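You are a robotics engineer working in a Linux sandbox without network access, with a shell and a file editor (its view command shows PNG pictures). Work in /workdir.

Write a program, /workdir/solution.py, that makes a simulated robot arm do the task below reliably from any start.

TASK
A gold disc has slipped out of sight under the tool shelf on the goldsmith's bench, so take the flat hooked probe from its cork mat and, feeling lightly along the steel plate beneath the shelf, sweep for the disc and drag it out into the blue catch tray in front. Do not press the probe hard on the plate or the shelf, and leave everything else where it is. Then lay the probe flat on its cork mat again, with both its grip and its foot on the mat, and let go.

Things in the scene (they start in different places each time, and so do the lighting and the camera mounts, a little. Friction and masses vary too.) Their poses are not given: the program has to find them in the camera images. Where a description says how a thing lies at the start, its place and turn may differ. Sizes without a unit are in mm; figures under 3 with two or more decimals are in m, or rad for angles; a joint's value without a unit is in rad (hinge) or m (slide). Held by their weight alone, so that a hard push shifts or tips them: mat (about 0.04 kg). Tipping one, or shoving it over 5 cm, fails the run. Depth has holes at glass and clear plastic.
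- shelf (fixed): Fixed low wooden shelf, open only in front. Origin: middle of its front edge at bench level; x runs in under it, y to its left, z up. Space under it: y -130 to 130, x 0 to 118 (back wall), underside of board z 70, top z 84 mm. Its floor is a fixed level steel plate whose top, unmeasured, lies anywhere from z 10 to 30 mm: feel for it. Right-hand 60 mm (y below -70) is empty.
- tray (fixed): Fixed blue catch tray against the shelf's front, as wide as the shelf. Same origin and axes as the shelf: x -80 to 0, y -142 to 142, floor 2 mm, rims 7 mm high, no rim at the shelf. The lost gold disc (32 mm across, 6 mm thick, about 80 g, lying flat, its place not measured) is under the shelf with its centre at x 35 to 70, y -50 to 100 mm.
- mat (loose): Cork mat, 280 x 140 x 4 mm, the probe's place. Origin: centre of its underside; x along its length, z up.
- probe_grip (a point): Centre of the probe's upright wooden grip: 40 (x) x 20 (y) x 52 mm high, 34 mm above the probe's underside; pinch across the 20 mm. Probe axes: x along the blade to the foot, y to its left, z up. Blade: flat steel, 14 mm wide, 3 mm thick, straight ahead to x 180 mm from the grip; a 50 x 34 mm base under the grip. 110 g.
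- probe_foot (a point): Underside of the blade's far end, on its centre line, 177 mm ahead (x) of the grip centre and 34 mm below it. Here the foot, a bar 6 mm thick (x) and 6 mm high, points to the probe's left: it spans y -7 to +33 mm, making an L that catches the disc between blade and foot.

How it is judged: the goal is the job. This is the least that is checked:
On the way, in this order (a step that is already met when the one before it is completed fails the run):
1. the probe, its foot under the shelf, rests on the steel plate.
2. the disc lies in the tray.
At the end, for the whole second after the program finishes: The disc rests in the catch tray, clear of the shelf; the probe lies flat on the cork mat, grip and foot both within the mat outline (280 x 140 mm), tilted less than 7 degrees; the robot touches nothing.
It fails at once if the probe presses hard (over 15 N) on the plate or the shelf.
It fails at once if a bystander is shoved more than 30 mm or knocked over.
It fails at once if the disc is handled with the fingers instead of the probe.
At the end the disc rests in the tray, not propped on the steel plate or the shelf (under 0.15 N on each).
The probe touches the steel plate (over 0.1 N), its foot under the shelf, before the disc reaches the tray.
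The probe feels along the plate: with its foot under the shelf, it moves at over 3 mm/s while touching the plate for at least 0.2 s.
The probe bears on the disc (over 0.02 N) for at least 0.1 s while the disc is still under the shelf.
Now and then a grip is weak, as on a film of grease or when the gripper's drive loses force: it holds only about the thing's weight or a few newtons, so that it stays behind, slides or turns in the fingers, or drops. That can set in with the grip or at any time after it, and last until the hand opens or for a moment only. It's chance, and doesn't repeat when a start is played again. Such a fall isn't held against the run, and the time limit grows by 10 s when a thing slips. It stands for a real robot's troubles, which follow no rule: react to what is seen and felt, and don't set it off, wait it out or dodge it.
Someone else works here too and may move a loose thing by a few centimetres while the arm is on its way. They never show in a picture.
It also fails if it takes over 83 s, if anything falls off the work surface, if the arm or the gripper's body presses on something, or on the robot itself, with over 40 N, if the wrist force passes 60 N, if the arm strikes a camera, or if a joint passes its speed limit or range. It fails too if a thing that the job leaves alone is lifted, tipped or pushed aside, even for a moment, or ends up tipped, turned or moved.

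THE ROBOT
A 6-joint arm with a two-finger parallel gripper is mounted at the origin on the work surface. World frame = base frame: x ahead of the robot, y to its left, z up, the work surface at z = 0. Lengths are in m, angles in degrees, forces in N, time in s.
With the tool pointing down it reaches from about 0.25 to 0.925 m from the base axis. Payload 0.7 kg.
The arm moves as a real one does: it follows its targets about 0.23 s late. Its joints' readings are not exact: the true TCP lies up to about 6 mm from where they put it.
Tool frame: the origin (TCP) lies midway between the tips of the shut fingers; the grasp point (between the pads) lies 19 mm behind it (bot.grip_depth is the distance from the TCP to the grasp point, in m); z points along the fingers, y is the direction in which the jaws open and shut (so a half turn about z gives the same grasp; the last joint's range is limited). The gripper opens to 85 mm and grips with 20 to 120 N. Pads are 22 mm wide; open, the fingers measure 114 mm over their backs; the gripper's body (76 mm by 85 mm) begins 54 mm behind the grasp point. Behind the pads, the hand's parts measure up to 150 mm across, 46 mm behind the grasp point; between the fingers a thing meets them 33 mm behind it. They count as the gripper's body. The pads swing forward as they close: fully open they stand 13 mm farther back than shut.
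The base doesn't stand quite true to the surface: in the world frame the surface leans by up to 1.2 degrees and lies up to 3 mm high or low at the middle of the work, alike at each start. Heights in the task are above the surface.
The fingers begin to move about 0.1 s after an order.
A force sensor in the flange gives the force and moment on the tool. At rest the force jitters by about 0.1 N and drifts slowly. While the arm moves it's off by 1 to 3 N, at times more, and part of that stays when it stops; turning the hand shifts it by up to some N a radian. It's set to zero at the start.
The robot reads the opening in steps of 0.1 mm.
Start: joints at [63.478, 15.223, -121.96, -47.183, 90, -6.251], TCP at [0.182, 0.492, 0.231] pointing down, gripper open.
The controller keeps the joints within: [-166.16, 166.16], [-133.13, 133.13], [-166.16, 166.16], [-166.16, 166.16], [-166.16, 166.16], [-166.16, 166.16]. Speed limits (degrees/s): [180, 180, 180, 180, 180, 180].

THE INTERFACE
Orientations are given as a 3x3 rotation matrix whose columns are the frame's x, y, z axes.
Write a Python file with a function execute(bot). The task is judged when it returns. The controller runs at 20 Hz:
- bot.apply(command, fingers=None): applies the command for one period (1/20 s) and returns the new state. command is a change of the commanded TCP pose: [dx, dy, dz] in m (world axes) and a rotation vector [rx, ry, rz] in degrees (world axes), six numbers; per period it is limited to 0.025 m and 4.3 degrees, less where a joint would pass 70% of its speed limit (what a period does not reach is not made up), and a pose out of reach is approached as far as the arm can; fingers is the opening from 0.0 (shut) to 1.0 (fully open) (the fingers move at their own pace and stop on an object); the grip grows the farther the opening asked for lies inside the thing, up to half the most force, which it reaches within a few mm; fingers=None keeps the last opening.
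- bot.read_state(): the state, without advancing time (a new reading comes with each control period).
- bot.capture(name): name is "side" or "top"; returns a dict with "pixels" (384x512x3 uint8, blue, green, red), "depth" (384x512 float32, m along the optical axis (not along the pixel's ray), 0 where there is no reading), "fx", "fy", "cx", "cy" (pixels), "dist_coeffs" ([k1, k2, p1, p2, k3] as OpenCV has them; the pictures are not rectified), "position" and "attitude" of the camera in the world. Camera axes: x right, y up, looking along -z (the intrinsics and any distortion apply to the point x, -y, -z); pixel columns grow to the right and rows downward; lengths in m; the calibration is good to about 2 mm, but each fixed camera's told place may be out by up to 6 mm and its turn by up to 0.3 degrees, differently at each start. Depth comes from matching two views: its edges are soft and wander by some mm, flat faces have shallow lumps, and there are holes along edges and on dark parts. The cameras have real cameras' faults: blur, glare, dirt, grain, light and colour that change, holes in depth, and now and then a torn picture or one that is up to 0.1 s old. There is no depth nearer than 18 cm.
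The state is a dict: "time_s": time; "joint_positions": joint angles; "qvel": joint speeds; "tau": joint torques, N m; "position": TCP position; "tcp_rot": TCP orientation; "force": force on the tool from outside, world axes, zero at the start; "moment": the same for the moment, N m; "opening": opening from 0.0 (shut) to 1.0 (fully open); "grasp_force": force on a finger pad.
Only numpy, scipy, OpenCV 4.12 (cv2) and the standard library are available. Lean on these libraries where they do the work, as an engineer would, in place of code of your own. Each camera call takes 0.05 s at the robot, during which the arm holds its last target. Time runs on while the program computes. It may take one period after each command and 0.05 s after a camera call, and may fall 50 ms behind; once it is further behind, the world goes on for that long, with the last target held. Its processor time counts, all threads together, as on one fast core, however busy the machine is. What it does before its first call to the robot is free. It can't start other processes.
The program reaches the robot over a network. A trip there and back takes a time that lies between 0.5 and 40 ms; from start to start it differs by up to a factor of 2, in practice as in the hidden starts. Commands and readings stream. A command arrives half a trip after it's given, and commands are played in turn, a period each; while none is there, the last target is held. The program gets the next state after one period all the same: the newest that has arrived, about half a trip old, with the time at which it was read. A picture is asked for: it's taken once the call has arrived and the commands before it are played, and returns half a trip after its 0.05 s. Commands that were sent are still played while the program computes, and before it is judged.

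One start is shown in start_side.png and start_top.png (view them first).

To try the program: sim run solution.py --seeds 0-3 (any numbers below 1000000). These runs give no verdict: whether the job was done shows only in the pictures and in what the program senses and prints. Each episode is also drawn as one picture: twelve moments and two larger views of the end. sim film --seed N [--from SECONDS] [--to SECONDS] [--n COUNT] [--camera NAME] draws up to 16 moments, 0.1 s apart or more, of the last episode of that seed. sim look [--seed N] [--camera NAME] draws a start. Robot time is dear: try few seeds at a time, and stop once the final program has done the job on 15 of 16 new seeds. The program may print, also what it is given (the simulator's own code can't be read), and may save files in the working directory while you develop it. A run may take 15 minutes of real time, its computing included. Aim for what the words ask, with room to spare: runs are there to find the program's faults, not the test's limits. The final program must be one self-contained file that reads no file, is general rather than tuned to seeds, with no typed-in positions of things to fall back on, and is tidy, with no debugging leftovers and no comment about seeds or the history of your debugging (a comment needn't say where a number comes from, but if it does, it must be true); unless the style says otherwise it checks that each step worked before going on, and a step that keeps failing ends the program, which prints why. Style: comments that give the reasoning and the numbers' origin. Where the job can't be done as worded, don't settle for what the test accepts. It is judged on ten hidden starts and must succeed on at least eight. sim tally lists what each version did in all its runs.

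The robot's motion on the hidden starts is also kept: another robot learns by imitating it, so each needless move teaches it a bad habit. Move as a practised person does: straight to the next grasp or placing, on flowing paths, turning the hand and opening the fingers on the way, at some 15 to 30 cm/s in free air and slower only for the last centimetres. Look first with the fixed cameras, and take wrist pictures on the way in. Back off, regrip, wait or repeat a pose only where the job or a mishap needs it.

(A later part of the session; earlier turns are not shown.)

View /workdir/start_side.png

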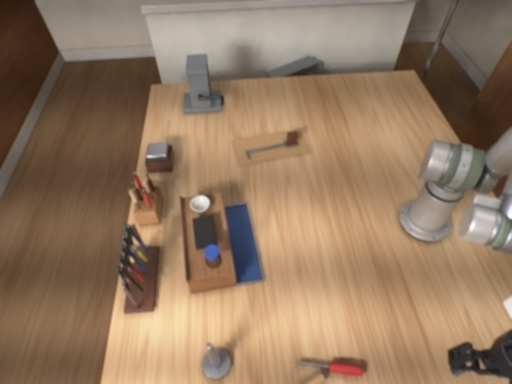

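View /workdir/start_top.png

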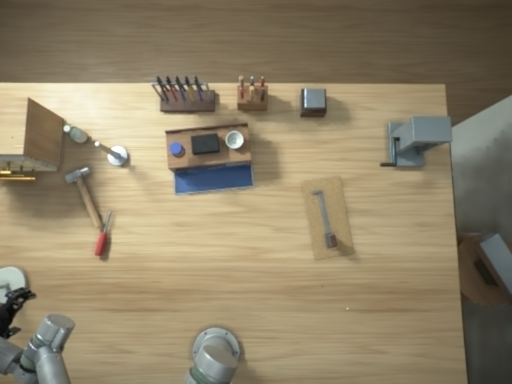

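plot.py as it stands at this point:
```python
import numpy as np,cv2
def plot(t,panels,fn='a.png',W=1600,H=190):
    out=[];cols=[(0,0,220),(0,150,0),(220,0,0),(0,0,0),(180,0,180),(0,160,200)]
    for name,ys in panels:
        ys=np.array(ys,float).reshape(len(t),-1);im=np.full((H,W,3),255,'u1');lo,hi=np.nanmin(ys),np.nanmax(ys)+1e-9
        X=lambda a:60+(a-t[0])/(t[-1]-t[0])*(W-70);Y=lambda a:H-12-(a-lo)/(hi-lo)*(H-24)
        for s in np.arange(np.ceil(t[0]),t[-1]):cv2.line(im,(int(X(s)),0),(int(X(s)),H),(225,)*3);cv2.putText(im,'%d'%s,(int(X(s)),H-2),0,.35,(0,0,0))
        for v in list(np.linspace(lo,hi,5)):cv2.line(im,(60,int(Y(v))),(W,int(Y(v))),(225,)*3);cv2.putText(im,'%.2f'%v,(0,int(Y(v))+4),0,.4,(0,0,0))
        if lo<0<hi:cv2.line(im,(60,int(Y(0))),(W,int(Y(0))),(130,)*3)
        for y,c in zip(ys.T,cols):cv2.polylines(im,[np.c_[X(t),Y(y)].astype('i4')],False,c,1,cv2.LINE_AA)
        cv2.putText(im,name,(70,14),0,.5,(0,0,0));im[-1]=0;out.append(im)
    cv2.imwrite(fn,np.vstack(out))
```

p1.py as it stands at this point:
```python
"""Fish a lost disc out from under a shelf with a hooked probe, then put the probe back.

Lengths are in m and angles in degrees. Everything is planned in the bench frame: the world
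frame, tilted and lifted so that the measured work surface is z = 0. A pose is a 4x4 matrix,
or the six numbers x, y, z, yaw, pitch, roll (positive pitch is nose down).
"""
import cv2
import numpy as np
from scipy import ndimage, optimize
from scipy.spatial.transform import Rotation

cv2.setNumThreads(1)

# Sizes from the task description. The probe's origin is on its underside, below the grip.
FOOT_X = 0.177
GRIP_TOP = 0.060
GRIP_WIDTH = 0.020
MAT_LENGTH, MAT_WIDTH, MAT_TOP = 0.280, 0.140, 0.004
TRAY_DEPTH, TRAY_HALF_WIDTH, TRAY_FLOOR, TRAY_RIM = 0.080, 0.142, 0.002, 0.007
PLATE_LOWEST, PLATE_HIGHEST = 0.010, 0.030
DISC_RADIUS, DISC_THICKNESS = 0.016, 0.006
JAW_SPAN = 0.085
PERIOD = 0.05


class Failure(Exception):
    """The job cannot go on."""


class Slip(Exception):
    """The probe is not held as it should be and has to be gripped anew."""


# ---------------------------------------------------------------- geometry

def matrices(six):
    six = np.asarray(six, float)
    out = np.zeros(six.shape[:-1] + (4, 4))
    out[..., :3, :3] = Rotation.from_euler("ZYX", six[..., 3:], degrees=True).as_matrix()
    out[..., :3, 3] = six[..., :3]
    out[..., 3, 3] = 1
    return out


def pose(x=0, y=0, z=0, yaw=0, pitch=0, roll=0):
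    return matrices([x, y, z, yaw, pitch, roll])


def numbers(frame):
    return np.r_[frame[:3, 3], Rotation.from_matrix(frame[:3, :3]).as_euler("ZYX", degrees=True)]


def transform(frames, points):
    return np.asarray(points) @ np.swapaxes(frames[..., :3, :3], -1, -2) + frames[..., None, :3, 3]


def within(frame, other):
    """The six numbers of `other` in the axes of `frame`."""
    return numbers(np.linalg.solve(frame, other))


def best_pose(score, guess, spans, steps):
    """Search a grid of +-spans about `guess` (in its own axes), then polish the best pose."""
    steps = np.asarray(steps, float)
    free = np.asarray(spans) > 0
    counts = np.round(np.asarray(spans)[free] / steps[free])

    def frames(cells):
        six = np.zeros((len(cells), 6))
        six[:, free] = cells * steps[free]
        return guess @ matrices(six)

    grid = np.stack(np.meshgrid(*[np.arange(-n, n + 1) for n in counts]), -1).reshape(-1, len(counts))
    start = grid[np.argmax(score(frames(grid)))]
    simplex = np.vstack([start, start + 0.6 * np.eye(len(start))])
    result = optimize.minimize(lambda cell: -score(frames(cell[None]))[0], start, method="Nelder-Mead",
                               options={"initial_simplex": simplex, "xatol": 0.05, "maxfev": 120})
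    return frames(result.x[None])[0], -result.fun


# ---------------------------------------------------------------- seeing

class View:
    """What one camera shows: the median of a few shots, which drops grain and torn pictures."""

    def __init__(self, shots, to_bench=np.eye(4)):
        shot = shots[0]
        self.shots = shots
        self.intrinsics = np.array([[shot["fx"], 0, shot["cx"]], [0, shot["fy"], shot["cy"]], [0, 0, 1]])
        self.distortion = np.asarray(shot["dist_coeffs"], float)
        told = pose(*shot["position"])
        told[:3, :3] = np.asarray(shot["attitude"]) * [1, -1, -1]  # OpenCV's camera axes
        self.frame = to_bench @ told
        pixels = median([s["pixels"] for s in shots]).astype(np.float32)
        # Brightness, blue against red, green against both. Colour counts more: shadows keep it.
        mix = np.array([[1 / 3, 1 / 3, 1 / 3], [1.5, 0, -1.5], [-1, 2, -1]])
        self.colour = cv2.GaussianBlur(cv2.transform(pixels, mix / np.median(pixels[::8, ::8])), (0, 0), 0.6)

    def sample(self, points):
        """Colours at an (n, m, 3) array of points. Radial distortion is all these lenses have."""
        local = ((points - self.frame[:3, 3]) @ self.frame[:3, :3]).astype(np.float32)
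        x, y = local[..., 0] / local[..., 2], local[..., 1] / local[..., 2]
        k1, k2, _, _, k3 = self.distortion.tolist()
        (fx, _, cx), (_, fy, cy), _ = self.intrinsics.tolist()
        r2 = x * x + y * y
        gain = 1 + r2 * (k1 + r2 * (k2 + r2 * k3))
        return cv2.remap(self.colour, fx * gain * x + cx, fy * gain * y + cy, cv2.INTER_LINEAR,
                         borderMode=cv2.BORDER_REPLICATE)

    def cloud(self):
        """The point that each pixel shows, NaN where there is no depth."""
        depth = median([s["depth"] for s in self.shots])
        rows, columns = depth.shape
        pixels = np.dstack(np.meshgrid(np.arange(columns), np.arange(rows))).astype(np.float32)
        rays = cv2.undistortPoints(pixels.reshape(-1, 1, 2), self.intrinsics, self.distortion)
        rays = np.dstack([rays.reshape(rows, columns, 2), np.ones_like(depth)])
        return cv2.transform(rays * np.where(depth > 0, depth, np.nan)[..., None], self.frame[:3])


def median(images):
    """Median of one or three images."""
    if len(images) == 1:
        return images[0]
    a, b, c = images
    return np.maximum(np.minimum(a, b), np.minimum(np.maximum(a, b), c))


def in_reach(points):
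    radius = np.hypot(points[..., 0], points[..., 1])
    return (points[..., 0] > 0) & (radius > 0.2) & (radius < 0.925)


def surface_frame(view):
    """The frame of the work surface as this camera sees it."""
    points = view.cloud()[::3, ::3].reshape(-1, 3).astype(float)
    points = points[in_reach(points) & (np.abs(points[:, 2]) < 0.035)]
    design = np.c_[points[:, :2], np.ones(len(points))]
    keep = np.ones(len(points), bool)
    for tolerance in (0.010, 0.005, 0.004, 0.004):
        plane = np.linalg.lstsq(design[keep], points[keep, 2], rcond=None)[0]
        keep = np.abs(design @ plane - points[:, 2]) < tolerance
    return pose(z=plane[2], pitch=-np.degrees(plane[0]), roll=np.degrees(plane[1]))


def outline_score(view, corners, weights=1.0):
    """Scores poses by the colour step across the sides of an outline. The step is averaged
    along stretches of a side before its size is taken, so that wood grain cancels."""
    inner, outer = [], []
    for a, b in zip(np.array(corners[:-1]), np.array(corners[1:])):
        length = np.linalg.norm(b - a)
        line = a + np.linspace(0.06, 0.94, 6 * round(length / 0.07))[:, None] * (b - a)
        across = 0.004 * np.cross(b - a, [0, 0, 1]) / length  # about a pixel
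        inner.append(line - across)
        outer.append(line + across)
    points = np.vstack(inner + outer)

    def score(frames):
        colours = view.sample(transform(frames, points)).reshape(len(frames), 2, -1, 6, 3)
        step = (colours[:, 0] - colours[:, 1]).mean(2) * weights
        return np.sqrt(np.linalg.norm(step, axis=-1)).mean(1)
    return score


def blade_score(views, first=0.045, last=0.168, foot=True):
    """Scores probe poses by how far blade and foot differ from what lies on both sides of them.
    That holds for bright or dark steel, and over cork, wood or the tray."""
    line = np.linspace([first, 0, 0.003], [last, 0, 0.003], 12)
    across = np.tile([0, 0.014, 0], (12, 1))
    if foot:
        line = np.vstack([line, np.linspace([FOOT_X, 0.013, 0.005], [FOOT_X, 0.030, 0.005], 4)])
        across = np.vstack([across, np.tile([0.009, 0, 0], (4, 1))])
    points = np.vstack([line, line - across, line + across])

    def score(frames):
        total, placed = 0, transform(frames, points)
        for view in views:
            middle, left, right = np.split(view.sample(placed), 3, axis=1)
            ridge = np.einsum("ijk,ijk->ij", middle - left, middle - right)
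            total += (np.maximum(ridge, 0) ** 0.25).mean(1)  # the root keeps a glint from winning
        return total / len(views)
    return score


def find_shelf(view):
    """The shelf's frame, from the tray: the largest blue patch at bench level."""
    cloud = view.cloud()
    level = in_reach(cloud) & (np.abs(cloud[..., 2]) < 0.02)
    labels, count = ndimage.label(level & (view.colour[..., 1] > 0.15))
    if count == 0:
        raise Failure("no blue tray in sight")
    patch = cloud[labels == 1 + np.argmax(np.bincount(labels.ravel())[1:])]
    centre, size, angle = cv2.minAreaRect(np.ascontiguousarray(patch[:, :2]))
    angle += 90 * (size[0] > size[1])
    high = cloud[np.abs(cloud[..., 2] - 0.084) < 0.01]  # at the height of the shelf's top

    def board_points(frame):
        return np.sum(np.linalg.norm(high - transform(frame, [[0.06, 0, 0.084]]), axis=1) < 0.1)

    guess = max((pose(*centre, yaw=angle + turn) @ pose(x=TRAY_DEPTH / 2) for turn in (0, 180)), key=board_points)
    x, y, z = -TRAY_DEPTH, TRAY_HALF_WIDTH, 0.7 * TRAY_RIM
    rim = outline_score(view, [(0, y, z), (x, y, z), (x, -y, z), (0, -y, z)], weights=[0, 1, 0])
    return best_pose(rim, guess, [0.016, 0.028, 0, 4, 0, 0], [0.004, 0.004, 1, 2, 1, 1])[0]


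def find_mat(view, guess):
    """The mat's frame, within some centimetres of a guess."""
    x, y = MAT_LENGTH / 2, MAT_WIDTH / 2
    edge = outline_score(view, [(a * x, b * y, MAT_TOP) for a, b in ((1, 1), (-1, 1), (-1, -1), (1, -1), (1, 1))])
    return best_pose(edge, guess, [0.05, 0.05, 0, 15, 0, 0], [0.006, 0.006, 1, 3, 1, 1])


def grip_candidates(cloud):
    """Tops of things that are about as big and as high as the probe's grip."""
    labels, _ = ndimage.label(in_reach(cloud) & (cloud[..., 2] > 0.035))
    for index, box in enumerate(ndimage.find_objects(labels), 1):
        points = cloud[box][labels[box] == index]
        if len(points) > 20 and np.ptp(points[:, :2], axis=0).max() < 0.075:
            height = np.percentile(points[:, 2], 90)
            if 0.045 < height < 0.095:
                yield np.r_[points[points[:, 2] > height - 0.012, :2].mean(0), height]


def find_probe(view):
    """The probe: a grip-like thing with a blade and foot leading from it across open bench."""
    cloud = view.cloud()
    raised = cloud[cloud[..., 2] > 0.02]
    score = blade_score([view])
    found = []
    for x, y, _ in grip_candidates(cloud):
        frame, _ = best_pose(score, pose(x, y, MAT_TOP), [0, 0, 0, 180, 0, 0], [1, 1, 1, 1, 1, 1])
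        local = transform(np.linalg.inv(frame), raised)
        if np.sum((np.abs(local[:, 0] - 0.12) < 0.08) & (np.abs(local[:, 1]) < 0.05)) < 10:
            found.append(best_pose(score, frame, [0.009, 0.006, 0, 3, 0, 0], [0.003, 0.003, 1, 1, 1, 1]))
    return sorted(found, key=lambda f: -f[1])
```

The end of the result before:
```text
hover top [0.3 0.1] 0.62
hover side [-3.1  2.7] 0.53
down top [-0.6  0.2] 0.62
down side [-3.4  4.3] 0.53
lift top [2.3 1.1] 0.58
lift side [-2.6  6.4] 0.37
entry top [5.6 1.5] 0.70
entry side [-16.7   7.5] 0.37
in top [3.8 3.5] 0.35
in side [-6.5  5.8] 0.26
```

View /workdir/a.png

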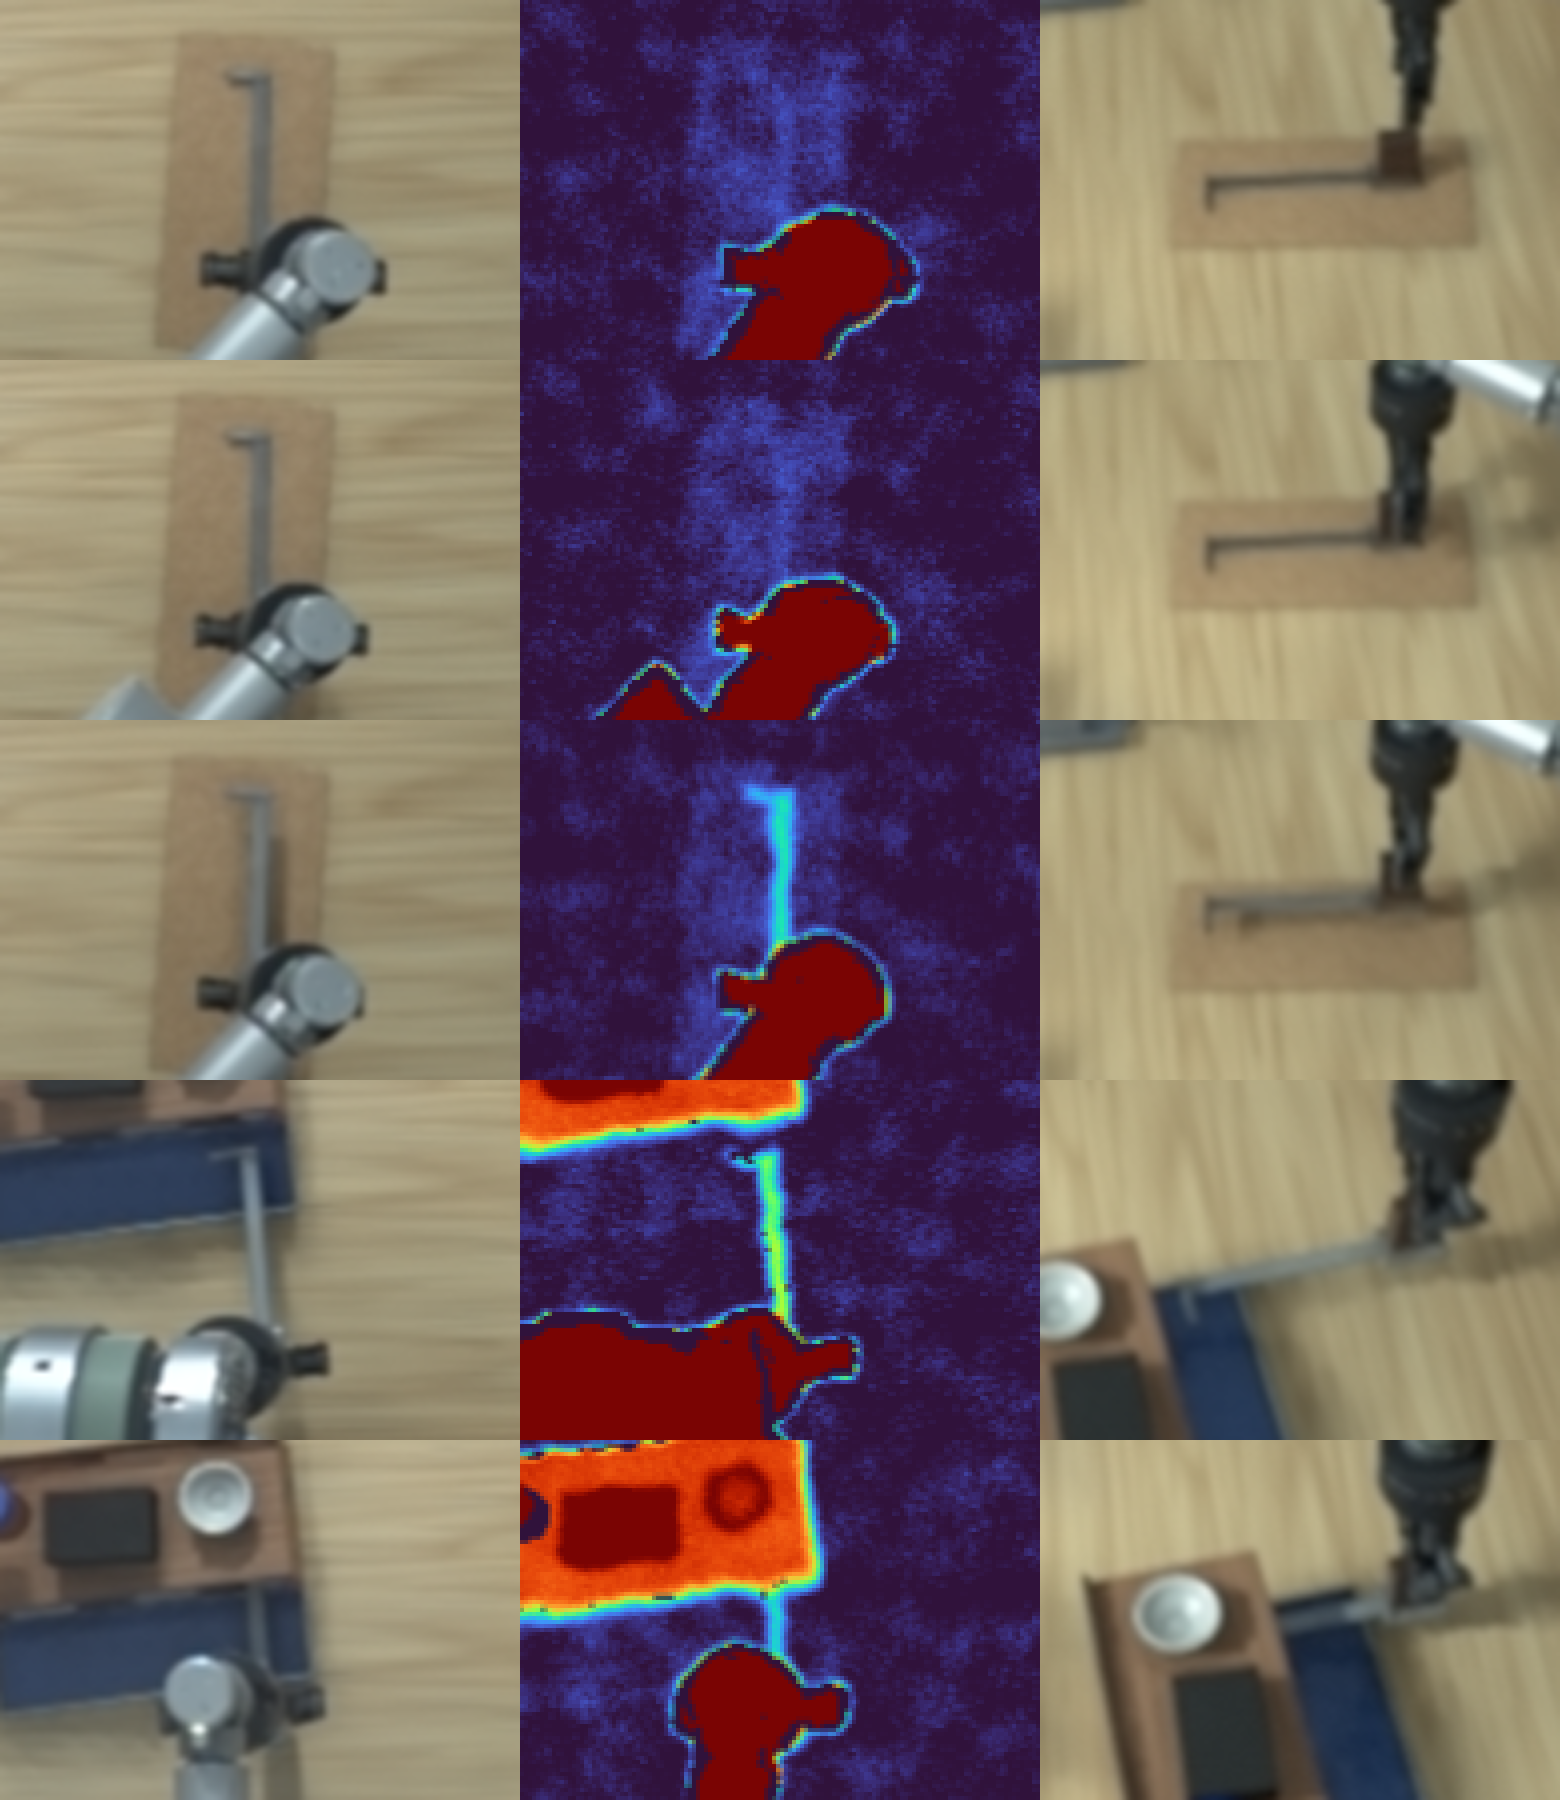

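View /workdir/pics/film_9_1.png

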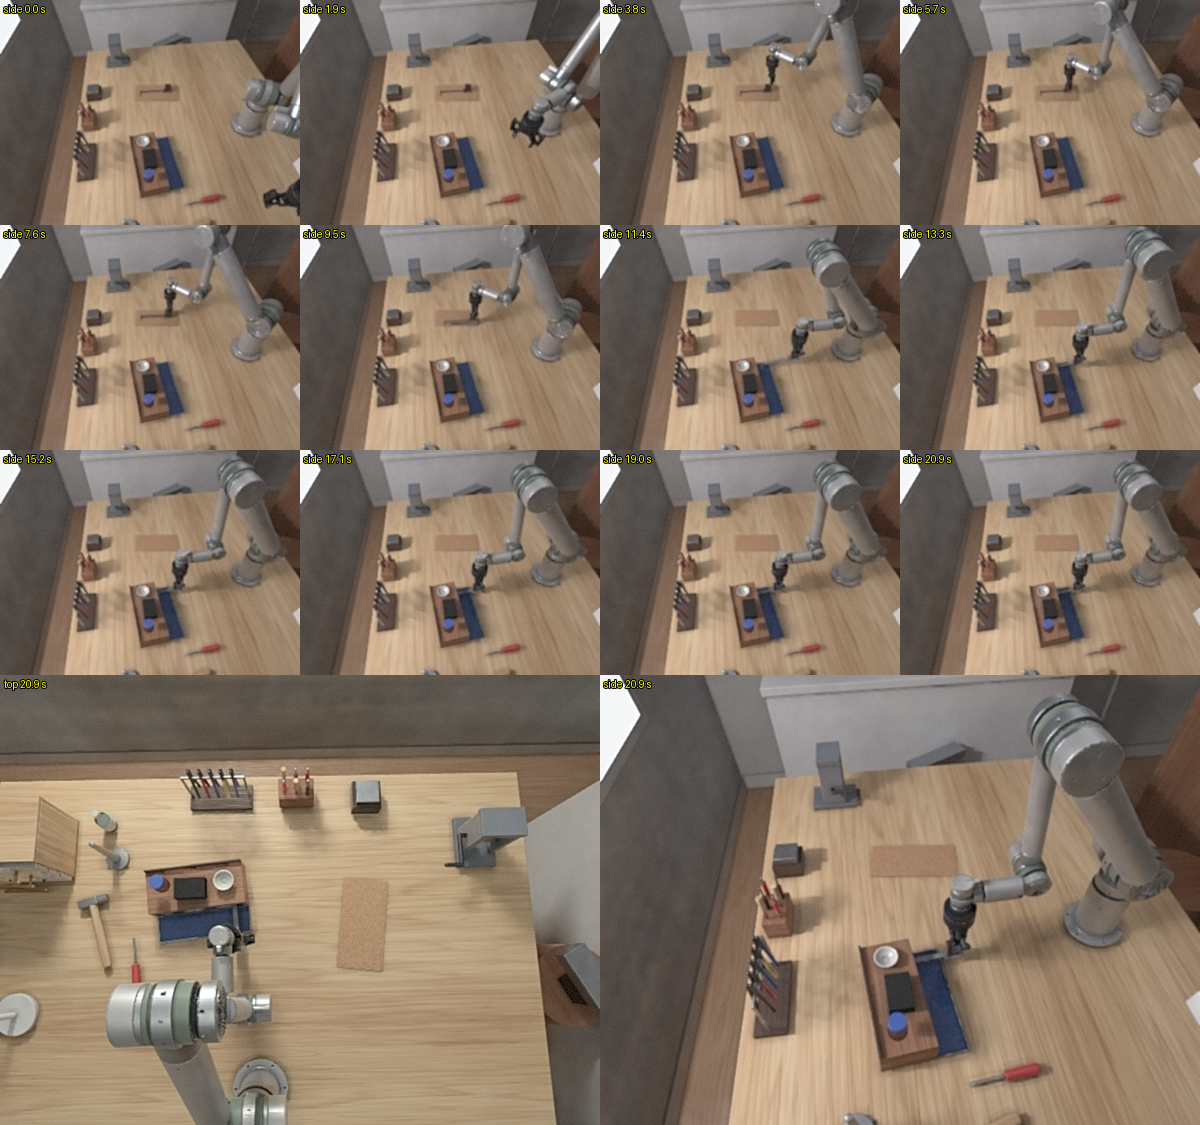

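```bash
cd /workdir; python3 - <<'E'
s=open('p1.py').read()
s=s[:s.index('def find_probe')]
s=s.replace('import cv2\n','from collections import deque\n\nimport cv2\n',1)
s=s.replace('''PERIOD = 0.05
''','''PERIOD = 0.05

# The foot's route in the shelf's frame. Each figure is near the middle of the room there is.
DOOR_X = -0.028   # over the tray, where the top camera sees the whole foot
LANE_Y = -0.111   # the foot, -7 to +33 mm, within the empty strip from -130 to -70 mm
CARRY_Z = 0.043   # above the highest plate (30 mm) and a disc on it, below the board (70 mm)
DEEP_X = 0.101    # the 6 mm foot between the farthest disc edge (86 mm) and the wall (118 mm)
SWEPT_Y = 0.080   # from 67 mm the foot is behind any disc's centre; at 91 mm a disc would jam
OUT_X = -0.014    # the foot's rear face 17 mm beyond the plate, so the disc cannot lean on it
NOSE_DOWN = 1.5   # the foot touches first, yet the blade stays within 2 mm of the plate at a disc

GRASP_HEIGHT = 0.042  # fingertips 15 mm above the probe's base, palm 15 mm above its grip
FAST, CARRY, CAREFUL, SWEEP, DRAG, FEEL = 0.28, 0.20, 0.10, 0.05, 0.05, 0.008  # m/s
PRESS = 1.5  # N on the plate, a tenth of what is allowed
''')
s=s.replace('''        depth = median([s["depth"] for s in self.shots])
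        rows, columns = depth.shape
        pixels = np.dstack(np.meshgrid(np.arange(columns), np.arange(rows))).astype(np.float32)
        rays = cv2.undistortPoints(pixels.reshape(-1, 1, 2), self.intrinsics, self.distortion)
        rays = np.dstack([rays.reshape(rows, columns, 2), np.ones_like(depth)])
        return cv2.transform(rays * np.where''','''        depth = median([s["depth"] for s in self.shots])
        lens = self.intrinsics.tobytes()
        if lens not in self.rays:
            pixels = np.dstack(np.indices(depth.shape, np.float32)[::-1])
            ideal = cv2.undistortPoints(pixels.reshape(-1, 1, 2), self.intrinsics, self.distortion)
            self.rays[lens] = np.dstack([ideal.reshape(pixels.shape), np.ones_like(depth)])
        return cv2.transform(self.rays[lens] * np.where''')
s=s.replace('''torn pictures."""
''','''torn pictures."""

    rays = {}  # every pixel's ray, worked out once for each lens
''')
s+='''def blade_heights(cloud, probe, last=0.168):
    """Rows of (distance from the grip, height of the blade's underside), read from depth.
    Depth is soft at the blade's edges, so the highest points of each 15 mm stretch count."""
    x, y, z, yaw = numbers(probe)[:4]
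    near = (np.abs(cloud[..., 0] - x) < 0.2) & (np.abs(cloud[..., 1] - y) < 0.2) & (cloud[..., 2] < z + 0.045)
    local = transform(np.linalg.inv(pose(x, y, 0, yaw)), cloud[near])
    local = local[np.abs(local[:, 1]) < 0.007]
    stretches = [(s, local[np.abs(local[:, 0] - s) < 0.0075, 2]) for s in np.arange(0.045, last, 0.015)]
    return np.array([(s, np.percentile(h, 75) - 0.003) for s, h in stretches if len(h) > 5]).reshape(-1, 2)


def open_length(probe, shelf):
    """How far from the grip the blade is in plain view before it passes under the shelf."""
    along = np.arange(0, 0.19, 0.005)
    local = transform(np.linalg.solve(shelf, probe), np.outer(along, [1, 0, 0]))
    hidden = (np.abs(local[:, 0] - 0.06) < 0.068) & (np.abs(local[:, 1]) < TRAY_HALF_WIDTH)
    return along[hidden].min(initial=np.inf)


def find_probe(view, shelf):
    """The probe, wherever it lies upright: a grip with a blade leading from it over open ground."""
    cloud = view.cloud()
    raised = cloud[cloud[..., 2] > 0.045]
    found = []
    for x, y, top in grip_candidates(cloud):
        grip = pose(x, y, max(top - GRIP_TOP, MAT_TOP), numbers(shelf)[3])
        last = np.clip(open_length(grip, shelf), 0.061, 0.168)
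        frame, _ = best_pose(blade_score([view], 0.04, last, foot=False), grip, [0, 0, 0, 180, 0, 0], np.ones(6))
        local = transform(np.linalg.inv(frame), raised)
        if np.sum((local[:, 0] > 0.04) & (local[:, 0] < last) & (np.abs(local[:, 1]) < 0.05)) < 40:
            whole = open_length(frame, shelf) > FOOT_X
            found.append(best_pose(blade_score([view], 0.04, last, foot=whole), frame,
                                   [0.009 * whole, 0.006 * whole, 0, 3, 0, 0], [0.003, 0.003, 1, 1, 1, 1])
                         + (top, last, whole))
    if not found or max(f[1] for f in found) < BLADE_SEEN:
        raise Failure("no upright probe in sight")
    frame, _, top, last, whole = max(found, key=lambda f: f[1])
    heights = np.vstack([blade_heights(cloud, frame, last)] + 2 * [(0, top - GRIP_TOP + 0.004)])
    slope, base = np.polyfit(*heights.T, 1)
    x, y, _, yaw = numbers(frame)[:4]
    probe = pose(x, y, base, yaw, -np.degrees(np.arctan(slope)))
    # With the foot hidden the place is that of the grip's top, which leans back as the blade rises.
    return probe if whole else probe @ pose(x=GRIP_TOP * slope)


def track_probe(view, guess, shift, turn):
    """The probe near a guess, from the part that the hand does not hide; None if it is not there."""
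    score = blade_score([view], 0.085)
    middle = pose(x=0.14)
    back = np.linalg.inv(middle)
    frame, contrast = best_pose(lambda frames: score(frames @ back), guess @ middle,
                                [shift, shift, 0, turn, 0, 0], [0.004, 0.004, 1, 4, 1, 1])
    return frame @ back if contrast > BLADE_SEEN else None


def find_disc(view, empty, shelf, probe):
    """The disc's centre in the shelf's frame, or None: a round patch of tray that is no longer blue."""
    x, y = np.meshgrid(np.arange(-TRAY_DEPTH, 0.02, 0.001), np.arange(-0.14, 0.14, 0.001), indexing="ij")
    points = transform(shelf, np.dstack([x, y, np.full_like(x, TRAY_FLOOR + DISC_THICKNESS)]))
    faded = empty.sample(points)[..., 1] - view.sample(points)[..., 1]
    faded -= np.median(faded, axis=1, keepdims=True)
    local = transform(np.linalg.inv(probe), points)
    faded[(np.abs(local[..., 1]) < 0.02) & (local[..., 0] < FOOT_X + 0.01)] = 0
    kernel = cv2.getStructuringElement(cv2.MORPH_ELLIPSE, (31, 31)).astype(np.float32)
    match = cv2.filter2D(faded, -1, kernel / kernel.sum(), borderType=cv2.BORDER_CONSTANT)
    best = np.argmax(match)
    return np.array([x.flat[best], y.flat[best]]) if match.max() > DISC_SEEN else None


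# ---------------------------------------------------------------- moving

def elbow_room(hand):
    """How far a downward hand (world frame) is from where the elbow folds to its stop.
    The link lengths are fitted to the robot's joint and TCP readings; with the elbow 1.5 degrees
    off its stop, the fourth joint is 0.16 m from the shoulder."""
    x, y, z = transform(hand, [[0, 0, 0.197]])[0]
    lean = hand[:2, 2] @ (x, y) / np.hypot(x, y)
    return np.hypot(np.sqrt(x * x + y * y - 0.057 ** 2) - 0.167, z + 0.167 * lean - 0.255) - 0.16


class Arm:
    """Steers a tool point on straight legs; a 0.4 s running mean rounds corners, starts and stops.
    The hand frame is at the grasp point, with z up and y along the jaws' travel."""

    BLEND = np.hanning(10)[1:-1] / np.hanning(10).sum()

    def __init__(self, bot, bench):
        self.bot, self.bench = bot, bench
        self.tcp = pose(z=-bot.grip_depth, roll=180)
        self.state = bot.read_state()
        self.loads = deque(maxlen=6)
        self.target = self.hand
        self.fingers = None
        self.holding = False
        self.set_tool(np.eye(4))

    @property
    def hand(self):
        tcp = pose(*self.state["position"])
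        tcp[:3, :3] = self.state["tcp_rot"]
        return np.linalg.solve(self.bench, tcp) @ np.linalg.inv(self.tcp)

    @property
    def point(self):
        return self.hand @ self.tool

    @property
    def load(self):
        """Force and moment at the wrist, in the hand's axes."""
        axes = self.state["tcp_rot"] @ self.tcp[:3, :3]
        return np.r_[self.state["force"] @ axes, self.state["moment"] @ axes]

    def tare(self):
        """The recent load. The sensor's zero wanders with the arm's pose, so each touch takes its own."""
        return np.mean(self.loads, axis=0)

    def set_tool(self, tool):
        """Steer this frame, given in the hand's, from now on. The arm must have stopped."""
        self.tool = tool
        self.aim = numbers(self.target @ tool)
        self.trail = np.tile(self.aim, (len(self.BLEND), 1))

    def shift_height(self, rise):
        """Raise the path at once: blending would delay the force loop."""
        self.aim[2] += rise
        self.trail[:, 2] += rise

    def tick(self):
        """One control period. Near the base the hand leans outward, which spares the elbow."""
        to_hand = np.linalg.inv(self.tool)
        aim = self.aim.copy()
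        while elbow_room(self.bench @ matrices(aim) @ to_hand) < 0 and aim[4] < 25:
            aim[4] += 0.25
        self.trail = np.vstack([self.trail[1:], aim])
        target = matrices(self.BLEND @ self.trail) @ to_hand
        old, new = self.bench @ self.target @ self.tcp, self.bench @ target @ self.tcp
        turn = Rotation.from_matrix(new[:3, :3] @ old[:3, :3].T).as_rotvec(degrees=True)
        self.state = self.bot.apply(np.r_[new[:3, 3] - old[:3, 3], turn], self.fingers)
        self.target = target
        self.loads.append(self.load)
        if self.holding and not self.grips_firmly():
            raise Slip("the fingers lost their hold")

    def has_grip(self):
        return self.state["opening"] * JAW_SPAN > GRIP_WIDTH - 0.004

    def grips_firmly(self):
        """The jaws are at the grip's width and press with at least half of the 60 N asked for."""
        return abs(self.state["opening"] * JAW_SPAN - GRIP_WIDTH) < 0.004 and self.state["grasp_force"] > 30

    def travel(self, goal, speed):
        """Yields after every period of a straight leg, which the next leg blends into."""
        change = numbers(goal) - self.aim
        duration = max(np.linalg.norm(change[:3]) / speed, np.abs(change[3:]).max() / 50)
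        periods = max(1, round(duration / PERIOD))
        for _ in range(periods):
            self.aim += change / periods
            self.tick()
            yield

    def move(self, goal, speed):
        for _ in self.travel(goal, speed):
            pass

    def wait(self, seconds):
        for _ in range(round(seconds / PERIOD)):
            self.tick()

    def stop(self):
        """Let the blend run out."""
        self.wait((len(self.BLEND) - 1) * PERIOD)


# ---------------------------------------------------------------- the job

FOOT = pose(x=FOOT_X)


class Job:
    def __init__(self, bot):
        """Survey the bench. Each camera's told pose is a few mm out, so both are fitted to the
        surface and the tray, and the mean of the two says where these are for the robot."""
        self.bot = bot
        shots = [[bot.capture(name) for _ in range(3)] for name in ("top", "side")]
        surfaces = [surface_frame(View(s)) for s in shots]
        shelves = [find_shelf(View(s, np.linalg.inv(f))) for s, f in zip(shots, surfaces)]
        bench, self.shelf = (matrices(np.mean([numbers(f) for f in pair], axis=0)) for pair in (surfaces, shelves))
        self.to_bench = self.shelf @ np.linalg.inv(surfaces[0] @ shelves[0])
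        self.first_view = View(shots[0], self.to_bench)
        self.probe = find_probe(self.first_view, self.shelf)
        x, y, _, yaw = numbers(self.probe @ pose(x=0.0775))[:4]
        self.mat = find_mat(self.first_view, pose(x, y, 0, yaw))
        self.settle_probe()
        self.arm = Arm(bot, bench)
        self.disc = None
        self.sweeps = 0

    def look(self, shots=3):
        view = View([self.bot.capture("top") for _ in range(shots)], self.to_bench)
        self.arm.state = self.bot.read_state()
        return view

    def at(self, x, y, z):
        """A working pose of the foot, given in the shelf's frame."""
        return self.shelf @ pose(x, y, z, pitch=NOSE_DOWN)

    def probe_on_mat(self):
        ends = transform(np.linalg.solve(self.mat, self.probe), [[0, 0, 0], [FOOT_X, 0, 0]])
        inside = np.all(np.abs(ends[:, :2]) < [MAT_LENGTH / 2 - 0.008, MAT_WIDTH / 2 - 0.008])
        return inside and abs(numbers(self.probe)[4]) < 5

    def settle_probe(self):
        """On the mat the probe's height and pitch are known better than depth can tell."""
        if self.probe_on_mat():
            x, y, _, yaw = numbers(self.probe)[:4]
            self.probe = pose(x, y, MAT_TOP, yaw)

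    def disc_is_out(self):
        return self.disc is not None

    def pick_up(self):
        arm = self.arm
        arm.fingers = 0.7  # 20 mm spare on each side of the grip
        for _ in range(4):
            grasp = self.probe @ pose(z=GRASP_HEIGHT)
            arm.move(pose(z=0.06) @ grasp, FAST)
            if not self.probe_was_moved():
                break
        else:
            raise Failure("the probe does not stay in one place")
        arm.move(grasp, CAREFUL)
        arm.wait(0.3)
        arm.fingers = 0.0
        arm.wait(0.6)
        arm.set_tool(np.linalg.solve(arm.hand, self.probe @ FOOT))
        arm.holding = True

    def probe_was_moved(self):
        """A last look before the fingers come down beside the grip."""
        if open_length(self.probe, self.shelf) < FOOT_X:
            return False
        seen = track_probe(self.look(1), self.probe, 0.04, 0)
        if seen is not None and np.linalg.norm(within(self.probe, seen)[:2]) < 0.004:
            return False
        self.arm.stop()
        seen = track_probe(self.look(), self.probe, 0.072, 24)
        if seen is None:
            raise Failure("the probe is no longer near where it lay")
        moved = np.linalg.norm(within(self.probe, seen)[:2]) > 0.006
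        self.probe = seen
        return moved

    def droop(self, view, probe):
        """How far the blade's outer half hangs below where it should be."""
        heights = blade_heights(view.cloud(), probe)
        along, seen = heights[heights[:, 0] > 0.1].T
        if len(along) == 0:
            return 0.0
        return np.median(transform(probe, np.outer(along, [1, 0, 0]))[:, 2] - seen)

    def glance(self):
        """Check in passing that the probe is still held level. Returns the picture and its pose."""
        for shots in (1, 3):
            view = self.look(shots)
            probe = track_probe(view, self.arm.point @ np.linalg.inv(FOOT), 0.04, 0)
            if probe is not None and self.droop(view, probe) < 0.012:
                return view, probe
            self.arm.stop()
        raise Slip("the probe hangs down from the fingers")

    def carry_to_door(self):
        arm = self.arm
        x, y, _, yaw = within(self.shelf, arm.point)[:4]
        arm.move(self.shelf @ pose(x, y, CARRY_Z, yaw), CAREFUL)
        if y < CORNER_Y:
            corner = self.at(DOOR_X, CORNER_Y, CARRY_Z)
            arm.move(matrices((arm.aim + numbers(corner)) / 2), CARRY)
            self.glance()
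            arm.move(corner, CARRY)
        elif x > DOOR_X:
            arm.move(self.at(DOOR_X, y, CARRY_Z), CAREFUL)
        arm.move(self.at(DOOR_X, LANE_Y, CARRY_Z), CARRY)

    def sight_foot(self):
        """See foot and shelf with the same camera, which cancels its error and the arm's."""
        arm = self.arm
        arm.stop()
        arm.wait(0.2)
        view = self.look()
        probe = track_probe(view, arm.point @ np.linalg.inv(FOOT), 0.024, 0)
        if probe is None or abs(self.droop(view, probe)) > 0.008:
            raise Slip("the probe has turned in the fingers")
        arm.set_tool(np.linalg.solve(arm.hand, probe @ FOOT))

    def foot_force(self, zero):
        """The foot's upward load, from the wrist moment, which is far steadier than the force."""
        return (zero[4] - self.arm.load[4]) / FOOT_X

    def feel_for_plate(self):
        """Reach in along the empty strip and sink until the foot touches. Returns the sensor's zero."""
        arm = self.arm
        arm.move(self.at(DOOR_X + 0.012, LANE_Y, CARRY_Z), CAREFUL)
        arm.move(self.at(DEEP_X, LANE_Y, PLATE_HIGHEST + 0.009), CAREFUL)
        arm.move(self.at(DEEP_X, LANE_Y + 0.002, PLATE_HIGHEST + 0.006), FEEL)
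        zero = arm.tare()
        for _ in arm.travel(self.at(DEEP_X, LANE_Y + 0.004, PLATE_LOWEST - 0.01), FEEL):
            if self.foot_force(zero) > 0.5:
                return zero
        raise Slip("the foot gave way instead of meeting the plate")

    def slide(self, x, y, speed, zero):
        """Slide the foot to a place on the plate, trimming its height to keep the touch light."""
        arm = self.arm
        level = arm.aim[2]
        for _ in arm.travel(self.at(x, y, level), speed):
            excess = self.foot_force(zero) - PRESS
            if excess > 0 or within(self.shelf, arm.point)[0] > 0.008:
                arm.shift_height(0.0008 * excess * PERIOD)

    def sweep(self):
        """The disc slides with less force than the sensor can tell, so sweep the whole width:
        the blade gathers the disc wherever it lies, and the foot then draws it out."""
        arm = self.arm
        self.sight_foot()
        zero = self.feel_for_plate()
        arm.shift_height(0.001)
        self.slide(DEEP_X, SWEPT_Y, SWEEP, zero)
        self.slide(OUT_X, SWEPT_Y, DRAG, zero)
        self.sweeps += 1
        arm.move(self.at(DOOR_X, SWEPT_Y - 0.015, CARRY_Z), CAREFUL)
        arm.move(self.at(DOOR_X, -0.06, CARRY_Z), CARRY)
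        view, probe = self.glance()
        self.disc = find_disc(view, self.first_view, self.shelf, probe)

    def fetch_disc(self):
        self.carry_to_door()
        while True:
            self.sweep()
            if self.disc_is_out() or self.sweeps >= 3:
                return
            self.arm.move(self.at(DOOR_X, LANE_Y, CARRY_Z), CARRY)

    def put_back(self):
        arm = self.arm
        x, y, z, yaw = within(self.shelf, matrices(arm.aim))[:4]
        if z < CARRY_Z - 0.005:
            arm.move(self.shelf @ pose(x, y, CARRY_Z, yaw), CAREFUL)
        if y > CORNER_Y:
            if x > DOOR_X + 0.005:
                arm.move(self.at(DOOR_X, y, CARRY_Z), CAREFUL)
            arm.move(self.at(DOOR_X, CORNER_Y, CARRY_Z), CARRY)
            view, _ = self.glance()
            self.mat = find_mat(view, self.mat)
        rest = self.mat @ pose(-0.0775, -0.005, MAT_TOP) @ FOOT
        arm.move(pose(z=0.03) @ rest, CARRY)
        arm.move(pose(z=0.006) @ rest, CAREFUL)
        self.touch_down(pose(z=-0.008) @ rest, 0.012)

    def touch_down(self, lowest, speed):
        arm = self.arm
        zero = arm.tare()
        for _ in arm.travel(lowest, speed):
            if abs(self.foot_force(zero)) > 0.7 or arm.load[2] - zero[2] > 3:
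                arm.shift_height(min(arm.point[2, 3] - arm.aim[2], 0.2 * speed))
                return

    def set_down(self):
        """Lay a slipping probe down at the nearest open place, so that it can be gripped anew."""
        arm = self.arm
        arm.holding = False
        arm.stop()
        if not arm.has_grip():
            return
        x, y, z = within(self.shelf, matrices(arm.aim))[:3]
        if x > DOOR_X + 0.01 and abs(y) < TRAY_HALF_WIDTH:
            arm.move(self.at(DOOR_X, y, z + 0.002), 0.07)
            arm.stop()
        x, y, _, yaw = arm.aim[:4]
        self.touch_down(pose(x, y, MAT_TOP, yaw), 0.025)

    def let_go(self):
        """Open, draw the hand up and back until the camera sees the grip, and see where things lie."""
        arm = self.arm
        arm.holding = False
        arm.fingers = 0.6
        arm.stop()
        arm.set_tool(np.eye(4))
        x, y, _, yaw = arm.aim[:4]
        arm.move(pose(x, y, 0.12, yaw), CARRY)
        arm.stop()

    def run(self):
        self.pick_up()
        self.fetch_disc()
        self.put_back()
        self.let_go()
        self.look()


def execute(bot):
    try:
        Job(bot).run()
    except Failure as reason:
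        print("Stopped:", reason)
'''
s=s.replace("[0.006, 0.006, 1, 3, 1, 1])\n","[0.006, 0.006, 1, 3, 1, 1])[0]\n")
s=s.replace("PRESS = 1.5","BLADE_SEEN, DISC_SEEN = 0.35, 0.2\nCORNER_Y = -0.21\nPRESS = 1.5")
open('solution.py','w').write(s)
E
cat > wrap.py <<'E'


_execute=execute
def execute(bot):
    import pickle,sys,traceback,time
    np.set_printoptions(precision=1,suppress=True,linewidth=200)
    log=[];pics=[];J=[];M=np.array([1e3,1e3,1e3,1,1,1]);G=globals()
    def where():
        f=sys._getframe(2);n=[]
        while f:
            if isinstance(f.f_locals.get('self'),Job) and f.f_code.co_name not in('run','w'):n.append(f.f_code.co_name)
            f=f.f_back
        return '/'.join(n[::-1])
    def hook(o,name,after):
        g=o[name] if isinstance(o,dict) else getattr(o,name)
        def w(*a,**k):
            r=None
            try: r=g(*a,**k);return r
            finally: after(r,*a)
        o.__setitem__(name,w) if isinstance(o,dict) else setattr(o,name,w)
    T=lambda:'%.1f'%bot.read_state()['time_s']
    def tk(r,a):
        log.append((where(),a.state,a.target@a.tool,a.point,a.load))
        if 'EXTRA' in G: EXTRA(a,log,J[0])
    hook(Arm,'tick',tk)
    hook(Job,'look',lambda r,j,*a:pics.append((where(),r.shots,j.arm.point,j.arm.state['time_s'])))
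    hook(Job,'__init__',lambda r,j,b:(J.append(j),print('shelf',numbers(j.shelf)*M)))
    hook(Job,'droop',lambda r,*a:print('    droop %.1f'%(r*1e3)))
    sc=[0];hook(G,'best_pose',lambda r,*a:sc.__setitem__(0,r[1]))
    hook(G,'track_probe',lambda r,v,g,*a:print(T(),where(),'track',None if r is None else (within(g,r)*M)[[0,1,3]],'%.2f'%sc[0]))
    hook(G,'find_probe',lambda r,*a:print(T(),'probe',None if r is None else numbers(r)*M))
    hook(G,'find_mat',lambda r,*a:print(T(),'mat',(numbers(r)*M)[[0,1,3]],'%.2f'%sc[0]))
    hook(G,'find_disc',lambda r,*a:print(T(),'disc',None if r is None else r*1e3))
    hook(Job,'feel_for_plate',lambda r,j,*a:print(T(),'plate %.1f'%(j.arm.point[2,3]*1e3)))
    try:_execute(bot)
    except Exception:
        print(traceback.format_exc()[-600:])
        J[0].arm.holding=False;J[0].arm.wait(1.5);J[0].look()
    j=J[0];k='%05d'%(int(abs(j.first_view.shots[0]['position'][0])*1e9)%10**5);print('KEY',k)
    pickle.dump(dict(log=log,pics=pics,tb=j.to_bench,shelf=j.shelf,first=j.first_view.shots,mat=j.mat,side=bot.capture('side')),open('data/k%s.pkl'%k,'wb'))
E
cat > go.sh <<'E'
cat solution.py $2 wrap.py > dev.py; sim run dev.py --seeds $1 | tee out.txt
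awk '/^seed [0-9]+:/{s=$2+0} /KEY/{system("mv data/k"$2".pkl data/r"s".pkl")}' out.txt
E
cat > pl.py <<'E'
from solution import *
from plot import plot
import pickle,sys
d=pickle.load(open(f'data/r{sys.argv[1]}.pkl','rb'));L=d['log']
if len(sys.argv)>2:L=[l for l in L if float(sys.argv[2])<l[1]['time_s']<float(sys.argv[3])]
t=np.array([l[1]['time_s'] for l in L]);c=np.array([within(d['shelf'],l[2]) for l in L]);m=np.array([within(d['shelf'],l[3]) for l in L]);w=np.array([l[4] for l in L])
plot(t,[('xy',m[:,:2]*1e3),('z cmd,meas',np.clip(np.c_[c[:,2],m[:,2]]*1e3,-5,55)),('pitch',m[:,4]),('F',w[:,:3]),('M',w[:,3:]),('grip',[(min(l[1]['opening']*85,40),l[1]['grasp_force']) for l in L]),('j3',[l[1]['joint_positions'][2] for l in L])])
E
bash go.sh 0-2; python3 pl.py 1
```

View /workdir/a.png

```text
seed 0: stopped at 10.20 s: the force at the wrist passed 60 N (10.2 s, 0.11 s of it while the program computed)
  peaks (forces smoothed over 0.04 s; joint_speed as a share of its limit): {'wrist_N': 60.01, 'joint_speed': 0.3}
  printed:
    0.4 probe [ 379.7 -379.6    3.8   -2.    -0.1    0. ]
    0.4 mat [ 467.1 -365.5   -2.1] 0.43
    shelf [542.1  58.    0.   -6.6   0.    0. ]
    3.7 pick_up/probe_was_moved track [-0. -0.  0.] 0.68
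    6.3 fetch_disc/carry_to_door/glance track [  5.6 -10.9  -0. ] 0.68
        droop 8.2
    8.1 fetch_disc/sweep/sight_foot track [-29.3  -0.9  -0. ] 0.51
        droop 6.7
seed 1: ran (11.19 s, 0.12 s of it while the program computed)
  peaks (forces smoothed over 0.04 s; joint_speed as a share of its limit): {'wrist_N': 7.07, 'joint_speed': 0.29}
  printed:
    0.4 probe [ 392.6 -321.5    3.1   -3.5   -1.2    0. ]
    0.4 mat [ 467.  -314.2   -6.6] 0.36
    shelf [515.4 179.9   0.    6.    0.    0. ]
    3.5 pick_up/probe_was_moved track [0.  0.1 0. ] 0.62
    6.2 fetch_disc/carry_to_door/glance track [ 4.6 -8.8  0. ] 0.56
        droop 8.1
    8.2 fetch_disc/sweep/sight_foot track [7.2 0.5 0. ] 0.72
        droop 8.6
    ll last):
      File "/workdir/dev.py", line 681, in execute
        try:_execute(bot)
            ~~~~~~~~^^^^^
      File "/workdir/dev.py", line 644, in execute
        Job(bot).run()
        ~~~~~~~~~~~~^^
      File "/workdir/dev.py", line 636, in run
        self.fetch_disc()
        ~~~~~~~~~~~~~~~^^
      File "/workdir/dev.py", line 580, in fetch_disc
        self.sweep()
        ~~~~~~~~~~^^
      File "/workdir/dev.py", line 566, in sweep
        self.sight_foot()
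        ~~~~~~~~~~~~~~~^^
      File "/workdir/dev.py", line 534, in sight_foot
        raise Slip("the probe has turned in the fingers")
    program.Slip: the probe has turned in the fingers
    
    KEY 80751
seed 2: ran (26.03 s, 0.16 s of it while the program computed)
  peaks (forces smoothed over 0.04 s; joint_speed as a share of its limit): {'wrist_N': 10.18, 'joint_speed': 0.25}
  printed:
    0.4 probe [ 478.7 -274.2    2.9   -0.3   -0.8    0. ]
    0.4 mat [ 551.  -274.9    2. ] 0.42
    shelf [575.6 171.5   0.    3.8   0.    0. ]
    3.4 pick_up/probe_was_moved track [ 0.  0. -0.] 0.60
    6.0 fetch_disc/carry_to_door/glance track [ 5.4 -6.2  0. ] 0.67
        droop 6.6
    7.9 fetch_disc/sweep/sight_foot track [ 5.2  2.8 -0. ] 0.92
        droop 4.1
    13.0 plate 12.1
    20.1 fetch_disc/sweep/glance track [-1.1  8.3  0. ] 0.86
        droop 8.2
    20.1 disc [-25. 101.]
    20.9 put_back/glance track [-0.8 10.5 -0. ] 0.70
        droop 6.3
    21.0 mat [ 550.8 -274.6    1.5] 0.41
    KEY 74439
seed 0 drawn, picture: /workdir/pics/film_12_0.png
seed 1 drawn, picture: /workdir/pics/film_12_1.png
seed 2 drawn, picture: /workdir/pics/film_12_2.png
3 run
```

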